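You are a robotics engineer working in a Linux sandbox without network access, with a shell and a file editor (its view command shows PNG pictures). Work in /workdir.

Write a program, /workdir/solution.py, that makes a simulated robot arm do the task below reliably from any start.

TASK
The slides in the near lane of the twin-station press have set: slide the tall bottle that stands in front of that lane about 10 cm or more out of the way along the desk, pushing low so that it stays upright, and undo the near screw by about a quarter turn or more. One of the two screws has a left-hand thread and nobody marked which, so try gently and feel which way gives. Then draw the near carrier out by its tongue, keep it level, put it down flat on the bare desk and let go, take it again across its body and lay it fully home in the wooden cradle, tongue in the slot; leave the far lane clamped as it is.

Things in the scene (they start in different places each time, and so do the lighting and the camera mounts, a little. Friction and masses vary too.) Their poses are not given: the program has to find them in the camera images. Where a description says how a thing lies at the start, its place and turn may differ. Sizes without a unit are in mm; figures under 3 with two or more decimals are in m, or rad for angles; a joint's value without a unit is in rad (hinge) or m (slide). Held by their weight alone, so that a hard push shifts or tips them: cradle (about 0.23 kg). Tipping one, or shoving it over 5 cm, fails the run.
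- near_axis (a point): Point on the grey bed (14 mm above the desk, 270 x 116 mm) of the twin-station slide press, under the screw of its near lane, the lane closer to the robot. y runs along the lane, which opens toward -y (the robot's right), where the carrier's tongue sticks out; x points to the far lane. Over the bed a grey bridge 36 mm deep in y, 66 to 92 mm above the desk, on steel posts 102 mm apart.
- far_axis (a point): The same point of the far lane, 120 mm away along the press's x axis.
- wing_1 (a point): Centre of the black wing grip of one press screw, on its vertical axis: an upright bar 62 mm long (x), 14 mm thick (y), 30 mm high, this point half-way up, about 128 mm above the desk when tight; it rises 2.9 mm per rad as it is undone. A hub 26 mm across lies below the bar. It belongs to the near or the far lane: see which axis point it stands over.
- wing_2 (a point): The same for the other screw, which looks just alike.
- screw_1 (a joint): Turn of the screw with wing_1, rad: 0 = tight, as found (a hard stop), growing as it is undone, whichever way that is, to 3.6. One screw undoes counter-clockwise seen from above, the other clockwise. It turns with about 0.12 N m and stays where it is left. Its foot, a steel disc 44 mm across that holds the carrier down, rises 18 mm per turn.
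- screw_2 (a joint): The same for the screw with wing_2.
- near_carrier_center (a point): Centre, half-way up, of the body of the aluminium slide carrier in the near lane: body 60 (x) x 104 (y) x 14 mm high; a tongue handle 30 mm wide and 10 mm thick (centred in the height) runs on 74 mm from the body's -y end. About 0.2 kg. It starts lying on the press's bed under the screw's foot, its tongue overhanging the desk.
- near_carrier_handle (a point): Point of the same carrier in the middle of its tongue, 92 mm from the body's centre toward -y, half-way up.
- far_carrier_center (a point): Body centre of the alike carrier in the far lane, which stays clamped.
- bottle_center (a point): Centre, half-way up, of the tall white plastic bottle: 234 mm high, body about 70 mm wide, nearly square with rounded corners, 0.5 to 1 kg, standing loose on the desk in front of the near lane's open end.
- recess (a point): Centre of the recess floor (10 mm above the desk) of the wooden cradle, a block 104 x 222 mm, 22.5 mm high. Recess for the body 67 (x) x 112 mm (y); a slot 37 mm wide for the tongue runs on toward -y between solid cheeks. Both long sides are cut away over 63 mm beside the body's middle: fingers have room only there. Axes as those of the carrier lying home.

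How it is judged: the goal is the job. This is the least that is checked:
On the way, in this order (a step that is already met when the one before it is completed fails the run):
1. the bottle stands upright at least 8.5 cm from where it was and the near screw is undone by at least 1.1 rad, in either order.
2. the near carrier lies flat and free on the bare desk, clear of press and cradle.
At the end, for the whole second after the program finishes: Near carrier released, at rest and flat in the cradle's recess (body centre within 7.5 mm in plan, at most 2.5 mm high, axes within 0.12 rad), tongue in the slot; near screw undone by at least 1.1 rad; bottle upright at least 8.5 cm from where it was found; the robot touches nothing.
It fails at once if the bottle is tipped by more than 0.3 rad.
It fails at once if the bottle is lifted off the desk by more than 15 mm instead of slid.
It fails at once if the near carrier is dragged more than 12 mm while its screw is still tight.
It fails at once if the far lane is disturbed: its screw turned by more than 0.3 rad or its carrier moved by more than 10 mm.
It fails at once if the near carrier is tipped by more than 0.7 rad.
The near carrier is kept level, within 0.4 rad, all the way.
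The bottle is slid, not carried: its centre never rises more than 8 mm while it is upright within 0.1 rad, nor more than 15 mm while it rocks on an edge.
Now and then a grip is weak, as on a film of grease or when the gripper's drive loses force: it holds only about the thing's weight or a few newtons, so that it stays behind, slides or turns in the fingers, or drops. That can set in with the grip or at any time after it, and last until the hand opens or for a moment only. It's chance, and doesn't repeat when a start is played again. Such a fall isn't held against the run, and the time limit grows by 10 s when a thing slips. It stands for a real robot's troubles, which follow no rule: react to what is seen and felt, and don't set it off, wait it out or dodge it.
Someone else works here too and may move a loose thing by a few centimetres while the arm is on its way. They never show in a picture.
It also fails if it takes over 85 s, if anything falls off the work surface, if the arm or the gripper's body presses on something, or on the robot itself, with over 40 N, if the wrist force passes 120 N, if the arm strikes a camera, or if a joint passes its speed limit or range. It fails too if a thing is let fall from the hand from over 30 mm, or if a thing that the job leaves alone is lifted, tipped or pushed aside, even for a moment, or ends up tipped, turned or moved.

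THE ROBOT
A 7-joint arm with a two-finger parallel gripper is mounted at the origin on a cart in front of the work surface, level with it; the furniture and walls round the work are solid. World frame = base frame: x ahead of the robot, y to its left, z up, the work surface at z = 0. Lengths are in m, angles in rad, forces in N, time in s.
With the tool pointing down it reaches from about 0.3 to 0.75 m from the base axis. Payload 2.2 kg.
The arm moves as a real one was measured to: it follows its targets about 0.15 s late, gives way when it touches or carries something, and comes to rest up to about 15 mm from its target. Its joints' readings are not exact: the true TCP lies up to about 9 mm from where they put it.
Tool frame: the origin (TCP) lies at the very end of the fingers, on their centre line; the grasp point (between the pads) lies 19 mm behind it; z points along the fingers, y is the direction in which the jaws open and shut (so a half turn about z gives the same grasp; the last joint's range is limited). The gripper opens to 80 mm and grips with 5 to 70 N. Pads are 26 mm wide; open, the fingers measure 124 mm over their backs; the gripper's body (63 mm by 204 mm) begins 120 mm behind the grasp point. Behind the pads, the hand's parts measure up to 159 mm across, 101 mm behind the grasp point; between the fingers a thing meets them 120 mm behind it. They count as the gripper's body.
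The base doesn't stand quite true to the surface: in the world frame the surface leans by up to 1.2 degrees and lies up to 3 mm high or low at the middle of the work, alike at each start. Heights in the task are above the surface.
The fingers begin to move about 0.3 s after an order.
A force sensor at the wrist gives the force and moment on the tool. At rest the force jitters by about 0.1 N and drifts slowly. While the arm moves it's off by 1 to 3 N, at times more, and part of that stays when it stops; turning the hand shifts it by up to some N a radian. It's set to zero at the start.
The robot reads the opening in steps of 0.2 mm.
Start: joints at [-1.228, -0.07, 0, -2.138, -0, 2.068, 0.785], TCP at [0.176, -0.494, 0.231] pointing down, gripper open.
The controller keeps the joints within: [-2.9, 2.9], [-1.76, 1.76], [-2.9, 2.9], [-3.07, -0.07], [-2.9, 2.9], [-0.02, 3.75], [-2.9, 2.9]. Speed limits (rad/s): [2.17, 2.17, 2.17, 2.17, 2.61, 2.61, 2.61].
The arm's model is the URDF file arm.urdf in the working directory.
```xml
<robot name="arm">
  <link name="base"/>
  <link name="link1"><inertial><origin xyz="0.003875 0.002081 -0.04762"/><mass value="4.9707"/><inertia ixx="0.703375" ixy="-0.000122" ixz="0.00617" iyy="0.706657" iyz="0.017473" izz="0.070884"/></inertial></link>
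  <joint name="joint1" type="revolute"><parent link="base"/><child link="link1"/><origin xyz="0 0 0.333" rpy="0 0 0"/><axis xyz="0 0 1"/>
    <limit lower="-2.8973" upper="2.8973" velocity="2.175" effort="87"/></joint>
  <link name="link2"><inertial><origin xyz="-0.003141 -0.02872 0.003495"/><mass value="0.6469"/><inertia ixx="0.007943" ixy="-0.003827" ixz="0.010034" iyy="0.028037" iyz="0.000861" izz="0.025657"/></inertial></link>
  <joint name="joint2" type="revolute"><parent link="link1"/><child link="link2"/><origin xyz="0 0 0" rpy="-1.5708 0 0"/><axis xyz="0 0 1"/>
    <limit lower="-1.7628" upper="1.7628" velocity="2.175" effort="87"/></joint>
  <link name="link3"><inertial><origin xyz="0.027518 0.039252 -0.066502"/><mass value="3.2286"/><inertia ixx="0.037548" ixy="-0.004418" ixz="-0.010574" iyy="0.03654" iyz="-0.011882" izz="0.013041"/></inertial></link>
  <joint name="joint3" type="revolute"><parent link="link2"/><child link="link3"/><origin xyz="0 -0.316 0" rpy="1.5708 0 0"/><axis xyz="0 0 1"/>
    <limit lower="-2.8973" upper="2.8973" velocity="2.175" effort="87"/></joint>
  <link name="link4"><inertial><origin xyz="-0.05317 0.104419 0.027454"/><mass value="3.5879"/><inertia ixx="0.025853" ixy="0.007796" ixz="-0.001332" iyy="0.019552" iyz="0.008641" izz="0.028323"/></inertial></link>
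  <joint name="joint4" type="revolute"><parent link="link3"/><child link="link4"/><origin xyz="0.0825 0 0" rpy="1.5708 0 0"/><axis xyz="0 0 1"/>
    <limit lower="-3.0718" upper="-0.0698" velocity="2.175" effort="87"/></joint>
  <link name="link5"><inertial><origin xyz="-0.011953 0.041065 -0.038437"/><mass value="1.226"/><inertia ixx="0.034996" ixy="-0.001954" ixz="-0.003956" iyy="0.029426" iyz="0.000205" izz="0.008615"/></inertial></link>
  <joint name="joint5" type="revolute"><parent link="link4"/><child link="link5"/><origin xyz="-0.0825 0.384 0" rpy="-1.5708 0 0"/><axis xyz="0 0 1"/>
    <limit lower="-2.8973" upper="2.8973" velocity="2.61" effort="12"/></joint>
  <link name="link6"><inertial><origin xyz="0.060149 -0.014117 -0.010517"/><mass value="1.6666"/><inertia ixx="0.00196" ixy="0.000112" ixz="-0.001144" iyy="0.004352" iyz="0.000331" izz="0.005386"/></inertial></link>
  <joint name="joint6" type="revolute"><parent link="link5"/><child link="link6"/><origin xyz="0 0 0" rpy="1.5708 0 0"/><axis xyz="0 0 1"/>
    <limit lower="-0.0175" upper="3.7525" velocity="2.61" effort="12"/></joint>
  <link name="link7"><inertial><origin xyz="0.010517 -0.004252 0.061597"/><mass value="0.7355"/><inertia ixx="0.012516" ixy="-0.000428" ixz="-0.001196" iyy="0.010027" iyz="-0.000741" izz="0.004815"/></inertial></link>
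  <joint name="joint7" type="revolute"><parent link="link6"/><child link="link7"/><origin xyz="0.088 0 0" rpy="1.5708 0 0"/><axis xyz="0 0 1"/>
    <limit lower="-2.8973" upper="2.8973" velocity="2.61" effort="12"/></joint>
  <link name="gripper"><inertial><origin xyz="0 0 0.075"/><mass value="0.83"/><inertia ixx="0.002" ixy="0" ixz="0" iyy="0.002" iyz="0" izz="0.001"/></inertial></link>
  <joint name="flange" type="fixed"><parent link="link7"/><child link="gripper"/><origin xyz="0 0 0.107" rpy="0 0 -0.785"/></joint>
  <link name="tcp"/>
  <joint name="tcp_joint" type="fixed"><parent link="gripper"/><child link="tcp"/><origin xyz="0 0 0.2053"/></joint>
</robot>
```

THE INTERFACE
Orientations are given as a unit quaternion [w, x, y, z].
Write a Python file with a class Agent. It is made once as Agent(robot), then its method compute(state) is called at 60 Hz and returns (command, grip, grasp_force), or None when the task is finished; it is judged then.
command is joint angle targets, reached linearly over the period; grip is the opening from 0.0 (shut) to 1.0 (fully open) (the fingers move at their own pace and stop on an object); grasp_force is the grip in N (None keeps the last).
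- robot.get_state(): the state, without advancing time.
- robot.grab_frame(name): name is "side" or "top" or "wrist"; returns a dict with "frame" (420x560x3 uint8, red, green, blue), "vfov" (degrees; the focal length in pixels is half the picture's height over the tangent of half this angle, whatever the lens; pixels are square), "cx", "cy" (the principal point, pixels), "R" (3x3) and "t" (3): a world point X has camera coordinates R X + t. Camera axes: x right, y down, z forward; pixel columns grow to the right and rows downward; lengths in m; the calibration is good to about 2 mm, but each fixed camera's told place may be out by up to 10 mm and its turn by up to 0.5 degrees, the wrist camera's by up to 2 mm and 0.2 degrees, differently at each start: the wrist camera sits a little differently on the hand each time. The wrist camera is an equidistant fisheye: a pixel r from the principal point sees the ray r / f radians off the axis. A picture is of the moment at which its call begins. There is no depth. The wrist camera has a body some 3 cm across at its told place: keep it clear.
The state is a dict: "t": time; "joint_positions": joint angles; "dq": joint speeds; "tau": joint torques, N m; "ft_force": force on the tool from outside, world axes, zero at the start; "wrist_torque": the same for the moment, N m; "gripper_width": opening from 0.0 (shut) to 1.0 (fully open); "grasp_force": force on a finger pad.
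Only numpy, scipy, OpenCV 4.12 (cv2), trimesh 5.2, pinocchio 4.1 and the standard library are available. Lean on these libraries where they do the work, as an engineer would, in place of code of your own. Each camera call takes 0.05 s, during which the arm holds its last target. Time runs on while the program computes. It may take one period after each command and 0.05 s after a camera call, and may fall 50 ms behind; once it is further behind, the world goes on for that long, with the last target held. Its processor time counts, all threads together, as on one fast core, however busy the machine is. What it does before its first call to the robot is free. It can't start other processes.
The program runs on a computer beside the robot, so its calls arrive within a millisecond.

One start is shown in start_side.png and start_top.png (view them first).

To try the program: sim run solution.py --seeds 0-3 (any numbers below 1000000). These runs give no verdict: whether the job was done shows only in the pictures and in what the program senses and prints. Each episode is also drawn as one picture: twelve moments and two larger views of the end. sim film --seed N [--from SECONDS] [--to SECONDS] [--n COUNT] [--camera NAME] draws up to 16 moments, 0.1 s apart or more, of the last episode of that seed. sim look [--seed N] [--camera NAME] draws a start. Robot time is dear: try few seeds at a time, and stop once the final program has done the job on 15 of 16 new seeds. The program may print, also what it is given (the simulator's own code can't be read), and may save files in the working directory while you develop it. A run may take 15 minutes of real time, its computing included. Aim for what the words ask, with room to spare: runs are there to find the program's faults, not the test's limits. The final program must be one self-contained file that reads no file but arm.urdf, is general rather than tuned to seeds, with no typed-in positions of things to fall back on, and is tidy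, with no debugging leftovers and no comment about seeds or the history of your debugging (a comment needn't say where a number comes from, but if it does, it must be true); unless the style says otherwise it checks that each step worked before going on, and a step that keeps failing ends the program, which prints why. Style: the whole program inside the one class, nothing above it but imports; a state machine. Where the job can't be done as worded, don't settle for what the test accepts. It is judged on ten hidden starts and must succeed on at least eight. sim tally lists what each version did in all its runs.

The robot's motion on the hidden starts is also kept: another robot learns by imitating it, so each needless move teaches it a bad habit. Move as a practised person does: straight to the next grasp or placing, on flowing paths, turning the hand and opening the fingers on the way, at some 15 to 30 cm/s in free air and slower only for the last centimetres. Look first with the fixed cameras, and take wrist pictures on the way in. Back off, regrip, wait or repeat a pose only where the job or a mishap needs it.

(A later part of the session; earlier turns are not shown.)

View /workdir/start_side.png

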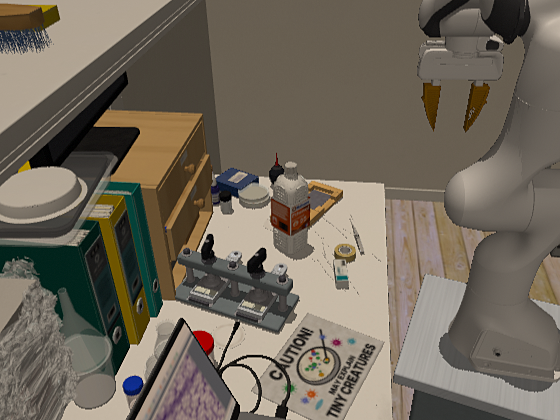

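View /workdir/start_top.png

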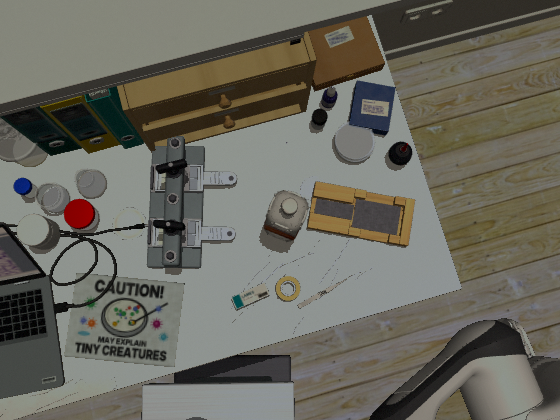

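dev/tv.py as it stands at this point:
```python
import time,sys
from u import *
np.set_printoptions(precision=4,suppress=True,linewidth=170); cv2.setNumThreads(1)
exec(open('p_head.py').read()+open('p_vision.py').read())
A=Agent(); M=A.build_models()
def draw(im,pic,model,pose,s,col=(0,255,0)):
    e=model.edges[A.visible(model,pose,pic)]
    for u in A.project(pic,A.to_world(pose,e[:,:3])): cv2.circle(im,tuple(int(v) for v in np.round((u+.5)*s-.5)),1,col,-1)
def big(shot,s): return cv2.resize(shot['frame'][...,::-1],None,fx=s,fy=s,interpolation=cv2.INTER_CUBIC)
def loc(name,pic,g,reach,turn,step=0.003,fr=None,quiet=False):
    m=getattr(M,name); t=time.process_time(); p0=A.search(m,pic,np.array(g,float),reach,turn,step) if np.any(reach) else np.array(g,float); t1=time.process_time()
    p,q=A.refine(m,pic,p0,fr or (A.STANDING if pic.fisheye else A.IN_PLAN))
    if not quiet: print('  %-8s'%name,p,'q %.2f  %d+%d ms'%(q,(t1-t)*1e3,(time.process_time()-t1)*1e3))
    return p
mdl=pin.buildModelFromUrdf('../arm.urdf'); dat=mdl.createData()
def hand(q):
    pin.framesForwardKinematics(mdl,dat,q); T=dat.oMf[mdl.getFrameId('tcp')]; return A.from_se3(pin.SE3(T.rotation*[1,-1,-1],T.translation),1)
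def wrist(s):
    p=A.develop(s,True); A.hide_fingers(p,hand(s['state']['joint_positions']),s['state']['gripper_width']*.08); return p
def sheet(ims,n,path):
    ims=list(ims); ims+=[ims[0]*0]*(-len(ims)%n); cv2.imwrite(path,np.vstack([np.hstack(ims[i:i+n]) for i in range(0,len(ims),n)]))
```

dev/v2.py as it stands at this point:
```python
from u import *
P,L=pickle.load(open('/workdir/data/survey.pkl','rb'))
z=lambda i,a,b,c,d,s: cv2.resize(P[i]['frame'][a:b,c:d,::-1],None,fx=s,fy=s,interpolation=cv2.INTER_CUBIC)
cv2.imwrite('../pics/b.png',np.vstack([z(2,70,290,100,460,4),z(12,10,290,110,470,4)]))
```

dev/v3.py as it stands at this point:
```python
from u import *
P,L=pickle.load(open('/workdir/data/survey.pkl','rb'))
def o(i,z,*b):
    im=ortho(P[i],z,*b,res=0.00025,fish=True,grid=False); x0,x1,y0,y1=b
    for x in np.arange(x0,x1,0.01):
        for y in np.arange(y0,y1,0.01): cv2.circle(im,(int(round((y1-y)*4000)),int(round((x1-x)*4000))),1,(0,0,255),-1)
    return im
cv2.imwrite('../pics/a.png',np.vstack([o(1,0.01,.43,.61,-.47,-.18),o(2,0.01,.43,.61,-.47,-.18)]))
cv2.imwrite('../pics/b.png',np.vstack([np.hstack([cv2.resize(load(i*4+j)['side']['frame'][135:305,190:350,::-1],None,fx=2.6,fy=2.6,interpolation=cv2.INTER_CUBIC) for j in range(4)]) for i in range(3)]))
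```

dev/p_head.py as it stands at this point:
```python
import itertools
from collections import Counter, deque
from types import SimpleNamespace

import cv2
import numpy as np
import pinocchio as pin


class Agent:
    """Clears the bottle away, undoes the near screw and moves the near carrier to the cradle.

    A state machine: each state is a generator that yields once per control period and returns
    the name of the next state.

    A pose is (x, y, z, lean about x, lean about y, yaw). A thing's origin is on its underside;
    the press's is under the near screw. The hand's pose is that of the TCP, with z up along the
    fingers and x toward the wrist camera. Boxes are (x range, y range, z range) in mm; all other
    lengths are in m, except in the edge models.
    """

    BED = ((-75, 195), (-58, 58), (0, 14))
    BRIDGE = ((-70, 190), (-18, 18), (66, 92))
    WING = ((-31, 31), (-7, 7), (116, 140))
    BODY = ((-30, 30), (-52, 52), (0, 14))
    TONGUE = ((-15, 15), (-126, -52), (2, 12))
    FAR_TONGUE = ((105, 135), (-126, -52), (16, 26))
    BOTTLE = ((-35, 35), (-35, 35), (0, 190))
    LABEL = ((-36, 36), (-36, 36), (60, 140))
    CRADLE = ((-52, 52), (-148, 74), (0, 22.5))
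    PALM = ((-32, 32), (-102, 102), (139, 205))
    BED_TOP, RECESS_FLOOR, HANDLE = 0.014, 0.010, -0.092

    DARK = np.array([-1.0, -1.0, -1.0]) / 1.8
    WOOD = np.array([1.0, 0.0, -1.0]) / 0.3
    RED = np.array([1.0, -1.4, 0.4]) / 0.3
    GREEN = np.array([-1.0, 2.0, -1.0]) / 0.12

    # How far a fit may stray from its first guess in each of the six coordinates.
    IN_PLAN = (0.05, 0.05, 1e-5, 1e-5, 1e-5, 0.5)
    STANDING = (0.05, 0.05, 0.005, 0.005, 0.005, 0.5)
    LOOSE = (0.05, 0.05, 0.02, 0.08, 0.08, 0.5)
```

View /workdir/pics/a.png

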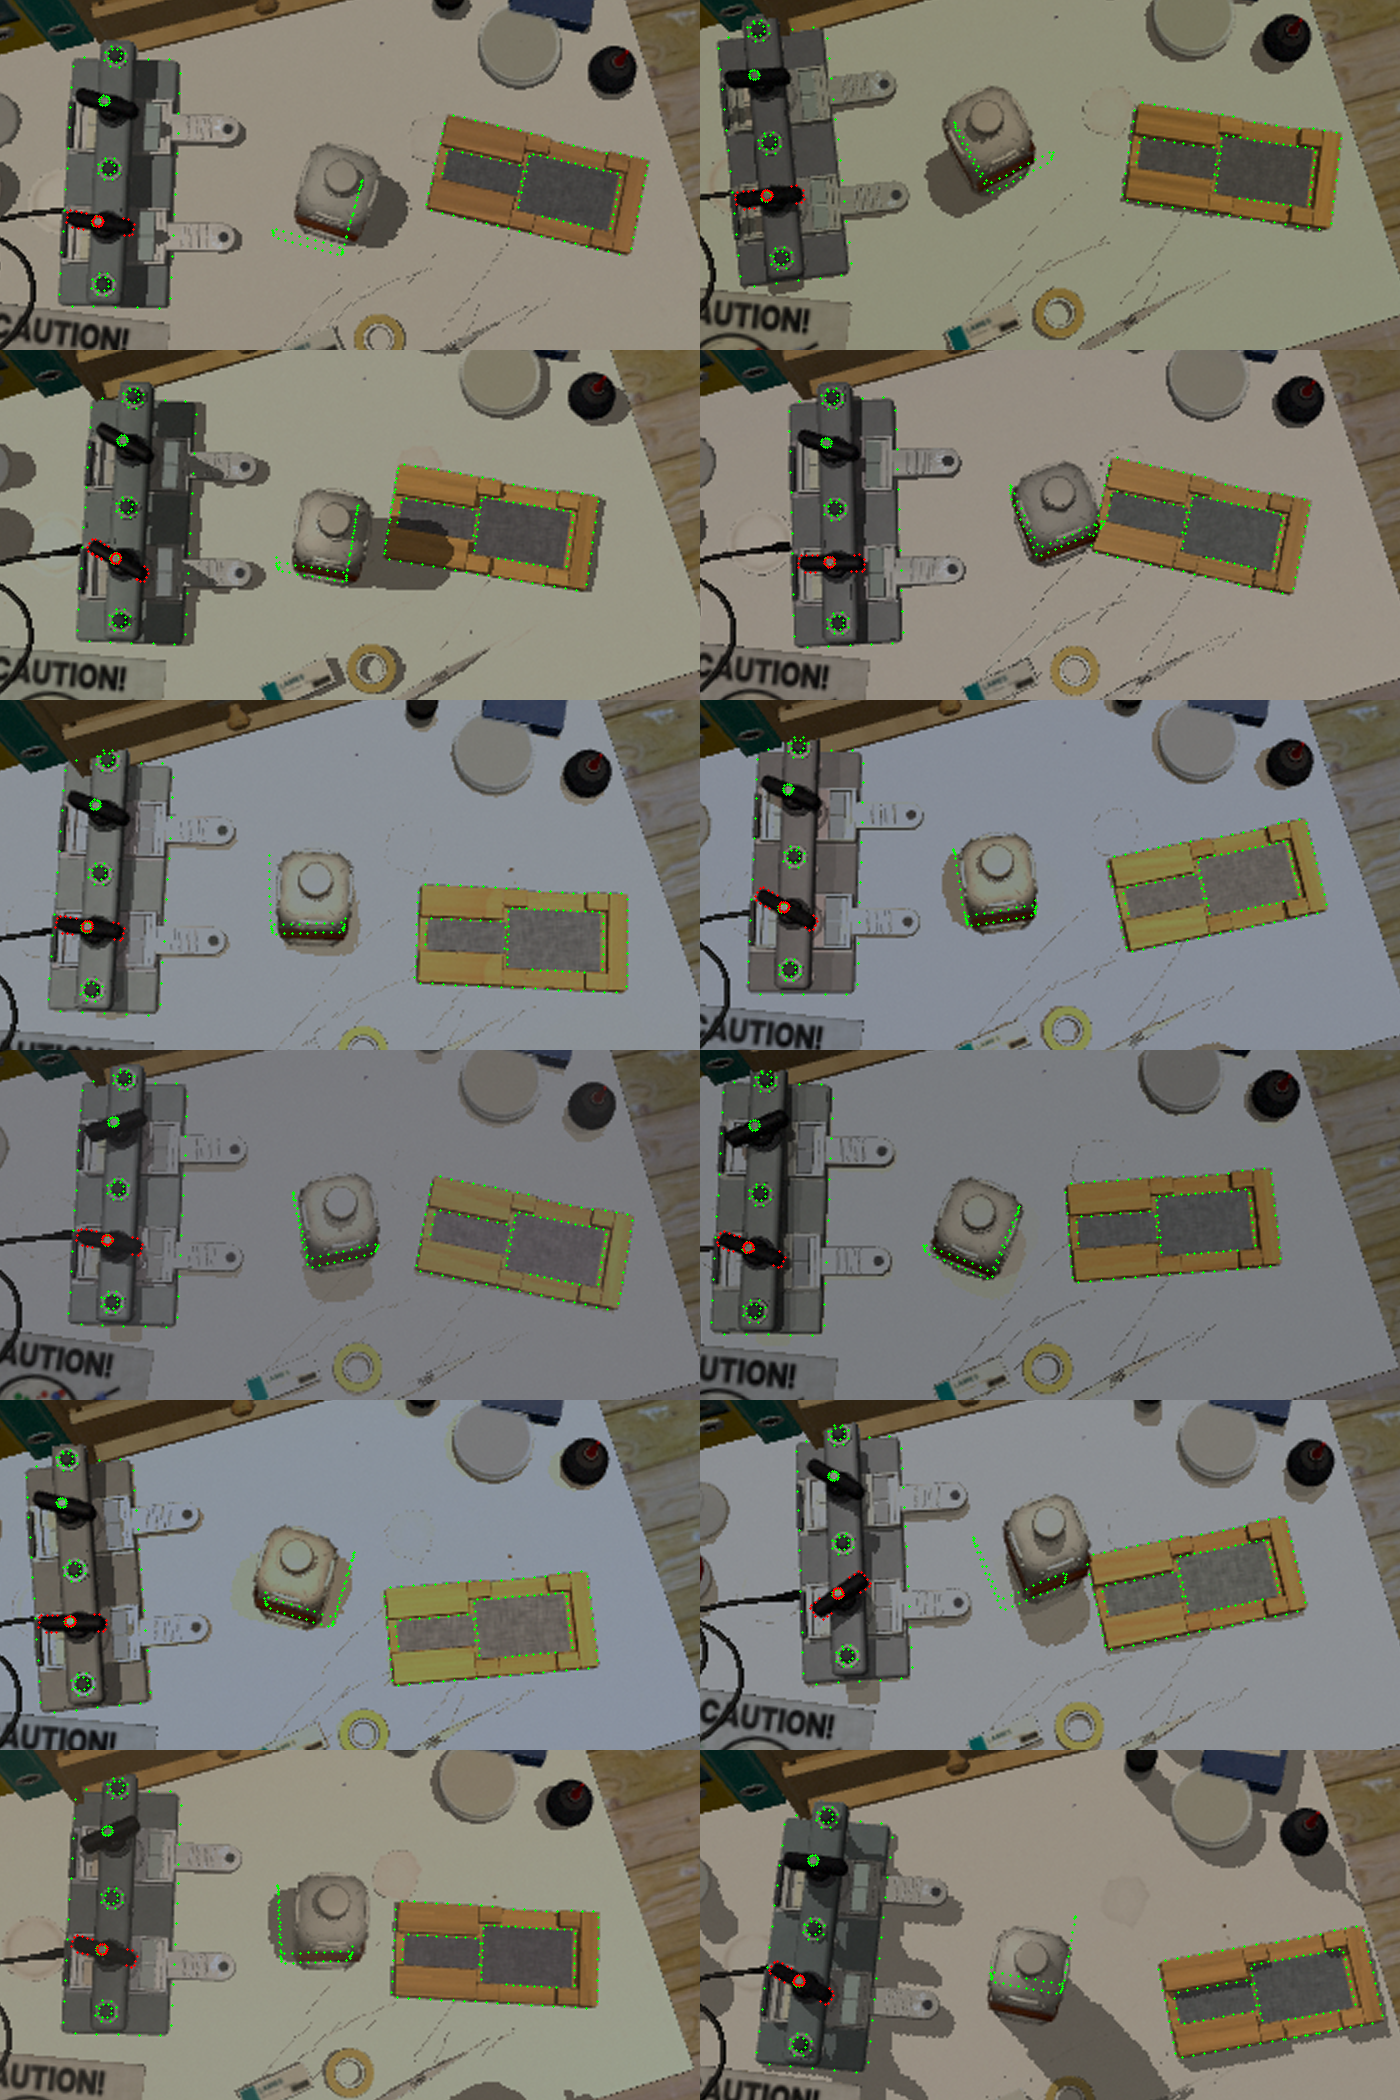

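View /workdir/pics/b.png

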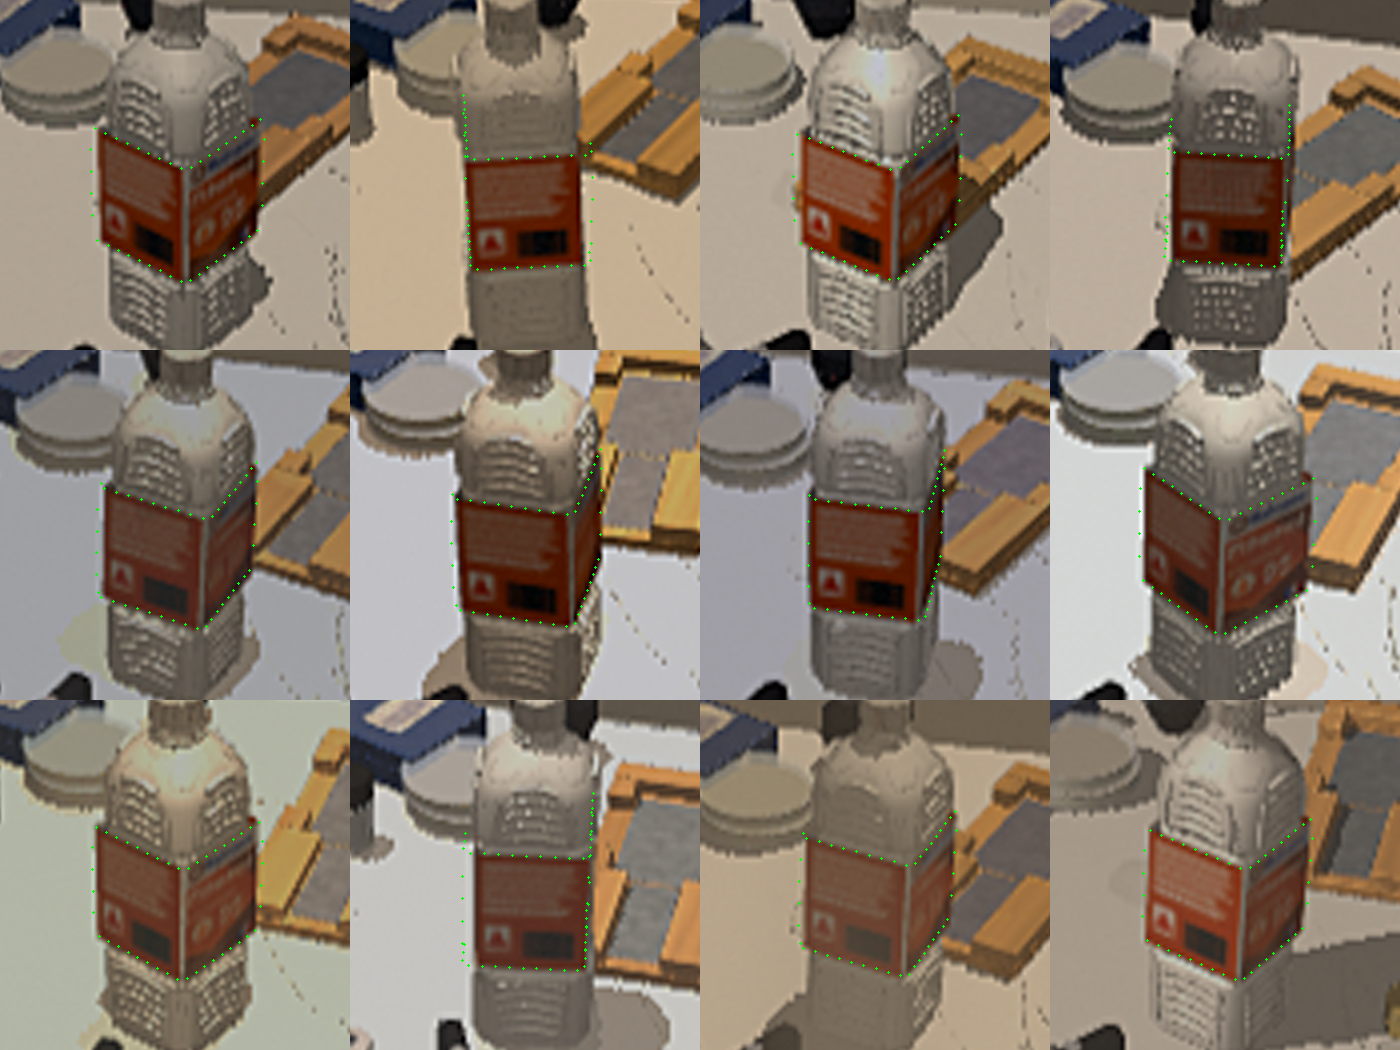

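```bash
cd /workdir/dev; sed -i 's/LABEL = ((-36, 36), (-36, 36)/LABEL = ((-34.6, 34.6), (-34.6, 34.6)/' p_head.py; cat > t2.py <<'E'
from tv import *
P,L=pickle.load(open('/workdir/data/survey.pkl','rb')); ims=[]
for i,s in enumerate(P):
    p=wrist(s); print(i); im=big(s,1.5); m=cv2.resize(np.isnan(p.log[...,0]).astype(np.uint8),None,fx=1.5,fy=1.5)>0; im[m,0]=160
    if i<5: draw(im,p,M.cradle,loc('cradle',p,[.5077,-.3568,0,0,0,2.91],.05,.3,.005),1.5)
    if i in (3,4,5,6,7,9,11,13,15): draw(im,p,M.bottle,loc('bottle',p,[.4785,-.083,0,0,0,-.27],.06,.4,.004),1.5)
    if i>=9:
        pr=loc('press',p,[.459,.13,0,0,0,-.026],.03,.04); draw(im,p,M.press,pr,1.5)
        w=loc('wing',p,A.shifted(pr,turn=1.45),.004,.2,.002,A.IN_PLAN); draw(im,p,M.wing,w,1.5,(0,0,255))
        A.hide_box(p,pr,A.BRIDGE); A.hide_box(p,w,A.WING)
        c=loc('carrier',p,A.shifted(pr,z=.014),.012,.1,.002,A.IN_PLAN); draw(im,p,M.carrier,c,1.5,(255,0,0)); print('     rel',A.to_local(pr,c[:3]),c[5]-pr[5])
    ims.append(im)
sheet([ims[i] for i in (1,6,10,12,13,15)],2,'../pics/a.png')
def local(s,pose,z,xr,yr,k=8):
    p=A.develop(s,True); x,y=np.meshgrid(np.arange(*xr,1/k),np.arange(yr[1],yr[0],-1/k)); uv=A.project(p,A.to_world(pose,np.stack([x,y,x*0+z],-1)/1000)).astype(np.float32)
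    im=cv2.remap(s['frame'],uv,None,cv2.INTER_CUBIC)[...,::-1].copy(); im[::10*k,::2*k]=(0,0,255); im[::2*k,::10*k]=(0,0,255); return im
o=[]
for i in (10,12):
    pr=loc('press',wrist(P[i]),[.459,.13,0,0,0,-.026],.03,.04,quiet=True); o.append(local(P[i],pr,28,(-40,160),(-60,60),7))
sheet(o,1,'../pics/b.png')
for lo in (52,56,60,64,68):
    Agent.LABEL=((-34.6,34.6),(-34.6,34.6),(lo,lo+80)); M.bottle=A.build_models().bottle
    print(lo,[loc('bottle',wrist(P[i]),[.4785,-.083,0,0,0,-.27],.06,.4,.004,A.IN_PLAN,True)[:2].round(3).tolist() for i in (3,4,5,6,9,13,15)])
E
export OMP_NUM_THREADS=1; python t2.py
```

View /workdir/pics/a.png

View /workdir/pics/b.png

```text
0
  cradle   [ 0.5079 -0.36   -0.0011 -0.0039  0.0009  2.9195] q 0.81  8+4 ms
1
  cradle   [ 0.5068 -0.3621  0.0017 -0.0048  0.001   2.9186] q 0.78  8+3 ms
2
  cradle   [ 0.5051 -0.3624  0.0011 -0.0055  0.0017  2.9177] q 0.81  8+3 ms
3
  cradle   [ 0.5041 -0.3662 -0.0033 -0.001  -0.0001  2.9141] q 0.90  7+3 ms
  bottle   [ 0.487  -0.1075 -0.006   0.0009  0.0018 -0.2799] q 0.70  2+1 ms
4
  cradle   [ 0.5064 -0.3676 -0.0004 -0.0016  0.0005  2.9131] q 0.97  7+3 ms
  bottle   [ 0.4902 -0.1103 -0.0025  0.0003  0.0013 -0.3983] q 0.25  2+1 ms
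5
  bottle   [ 0.4987 -0.1105 -0.0021  0.0005  0.0002 -0.3316] q 0.27  2+1 ms
6
  bottle   [ 0.4733 -0.1208 -0.      0.     -0.     -0.3217] q 0.44  2+1 ms
7
  bottle   [ 0.4991 -0.1024 -0.     -0.0001  0.     -0.2563] q 0.85  2+1 ms
8
9
  bottle   [ 0.4949 -0.1116  0.0015  0.0012 -0.001  -0.3046] q 0.78  2+2 ms
  press    [ 0.4599  0.1267 -0.0004  0.0027 -0.0011 -0.0201] q 0.67  6+2 ms
  wing     [ 0.4599  0.127  -0.0004  0.0027 -0.0011  1.5182] q 0.60  1+1 ms
  carrier  [ 0.4606  0.1251  0.0136  0.0027 -0.0011 -0.014 ] q 0.80  2+2 ms
     rel [ 0.0008 -0.0016  0.014 ] 0.006081806642323634
10
  press    [ 0.4599  0.1275 -0.0009  0.0017 -0.0006 -0.021 ] q 0.63  7+2 ms
  wing     [ 0.46    0.1277 -0.0009  0.0017 -0.0006  1.4641] q 0.65  1+1 ms
  carrier  [ 0.4608  0.1272  0.0131  0.0017 -0.0006 -0.0138] q 0.61  3+2 ms
     rel [ 0.0009 -0.0003  0.014 ] 0.007215974826832528
11
  bottle   [ 0.4935 -0.1085  0.0037  0.001  -0.0015 -0.2928] q 0.74  2+1 ms
  press    [ 0.4592  0.1257 -0.0018  0.0007  0.0003 -0.0162] q 0.69  7+2 ms
  wing     [ 0.4592  0.126  -0.0018  0.0007  0.0003  1.4894] q 0.75  1+1 ms
  carrier  [ 0.46    0.123   0.0122  0.0007  0.0003 -0.0152] q 1.00  2+2 ms
     rel [ 0.0009 -0.0026  0.014 ] 0.001011477728959851
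12
  press    [ 0.4586  0.1272 -0.0036  0.0002 -0.0011 -0.0118] q 0.49  7+2 ms
  wing     [ 0.4587  0.1276 -0.0036  0.0002 -0.0011  1.4437] q 0.53  1+1 ms
  carrier  [ 0.4592  0.1241  0.0104  0.0002 -0.0011 -0.0114] q 0.69  3+2 ms
     rel [ 0.0006 -0.0031  0.014 ] 0.0003564790151061731
13
  bottle   [ 0.4948 -0.1115  0.0019  0.0011 -0.001  -0.3098] q 0.74  2+1 ms
  press    [ 0.4604  0.1254 -0.0002  0.002  -0.0023 -0.0208] q 0.75  7+2 ms
  wing     [ 0.4607  0.1258 -0.0002  0.002  -0.0023  1.4588] q 0.60  1+1 ms
  carrier  [ 0.4609  0.1234  0.0138  0.002  -0.0023 -0.0136] q 0.93  2+2 ms
     rel [ 0.0005 -0.002   0.014 ] 0.0072131628938047875
14
  press    [ 0.4611  0.1265  0.0006  0.001  -0.0016 -0.0179] q 0.70  7+2 ms
  wing     [ 0.4609  0.1266  0.0006  0.001  -0.0016  1.5132] q 0.62  1+1 ms
  carrier  [ 0.462   0.1231  0.0146  0.001  -0.0016 -0.019 ] q 0.75  3+2 ms
     rel [ 0.0009 -0.0034  0.014 ] -0.0011346238532206482
15
  bottle   [ 0.4932 -0.1034  0.0027  0.007  -0.0025 -0.3042] q 0.81  3+2 ms
  press    [ 0.4618  0.13   -0.002   0.0005  0.0008 -0.0096] q 0.44  7+2 ms
  wing     [ 0.4578  0.126  -0.002   0.0005  0.0008  1.2404] q 0.00  1+1 ms
  carrier  [0.4518 0.1282 0.012  0.0005 0.0008 0.0551] q 0.56  3+2 ms
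     rel [-0.01   -0.0019  0.014 ] 0.06470889622297951
52 [[0.487, -0.106], [0.489, -0.109], [0.501, -0.11], [0.487, -0.111], [0.495, -0.12], [0.495, -0.118], [0.494, -0.106]]
56 [[0.487, -0.108], [0.491, -0.107], [0.5, -0.11], [0.482, -0.111], [0.495, -0.117], [0.495, -0.115], [0.49, -0.104]]
60 [[0.487, -0.11], [0.493, -0.107], [0.498, -0.111], [0.473, -0.121], [0.495, -0.113], [0.495, -0.113], [0.493, -0.105]]
64 [[0.487, -0.113], [0.496, -0.106], [0.496, -0.109], [0.491, -0.119], [0.495, -0.11], [0.495, -0.11], [0.493, -0.104]]
68 [[0.488, -0.115], [0.497, -0.105], [0.494, -0.112], [0.49, -0.107], [0.495, -0.106], [0.494, -0.108], [0.493, -0.103]]
```

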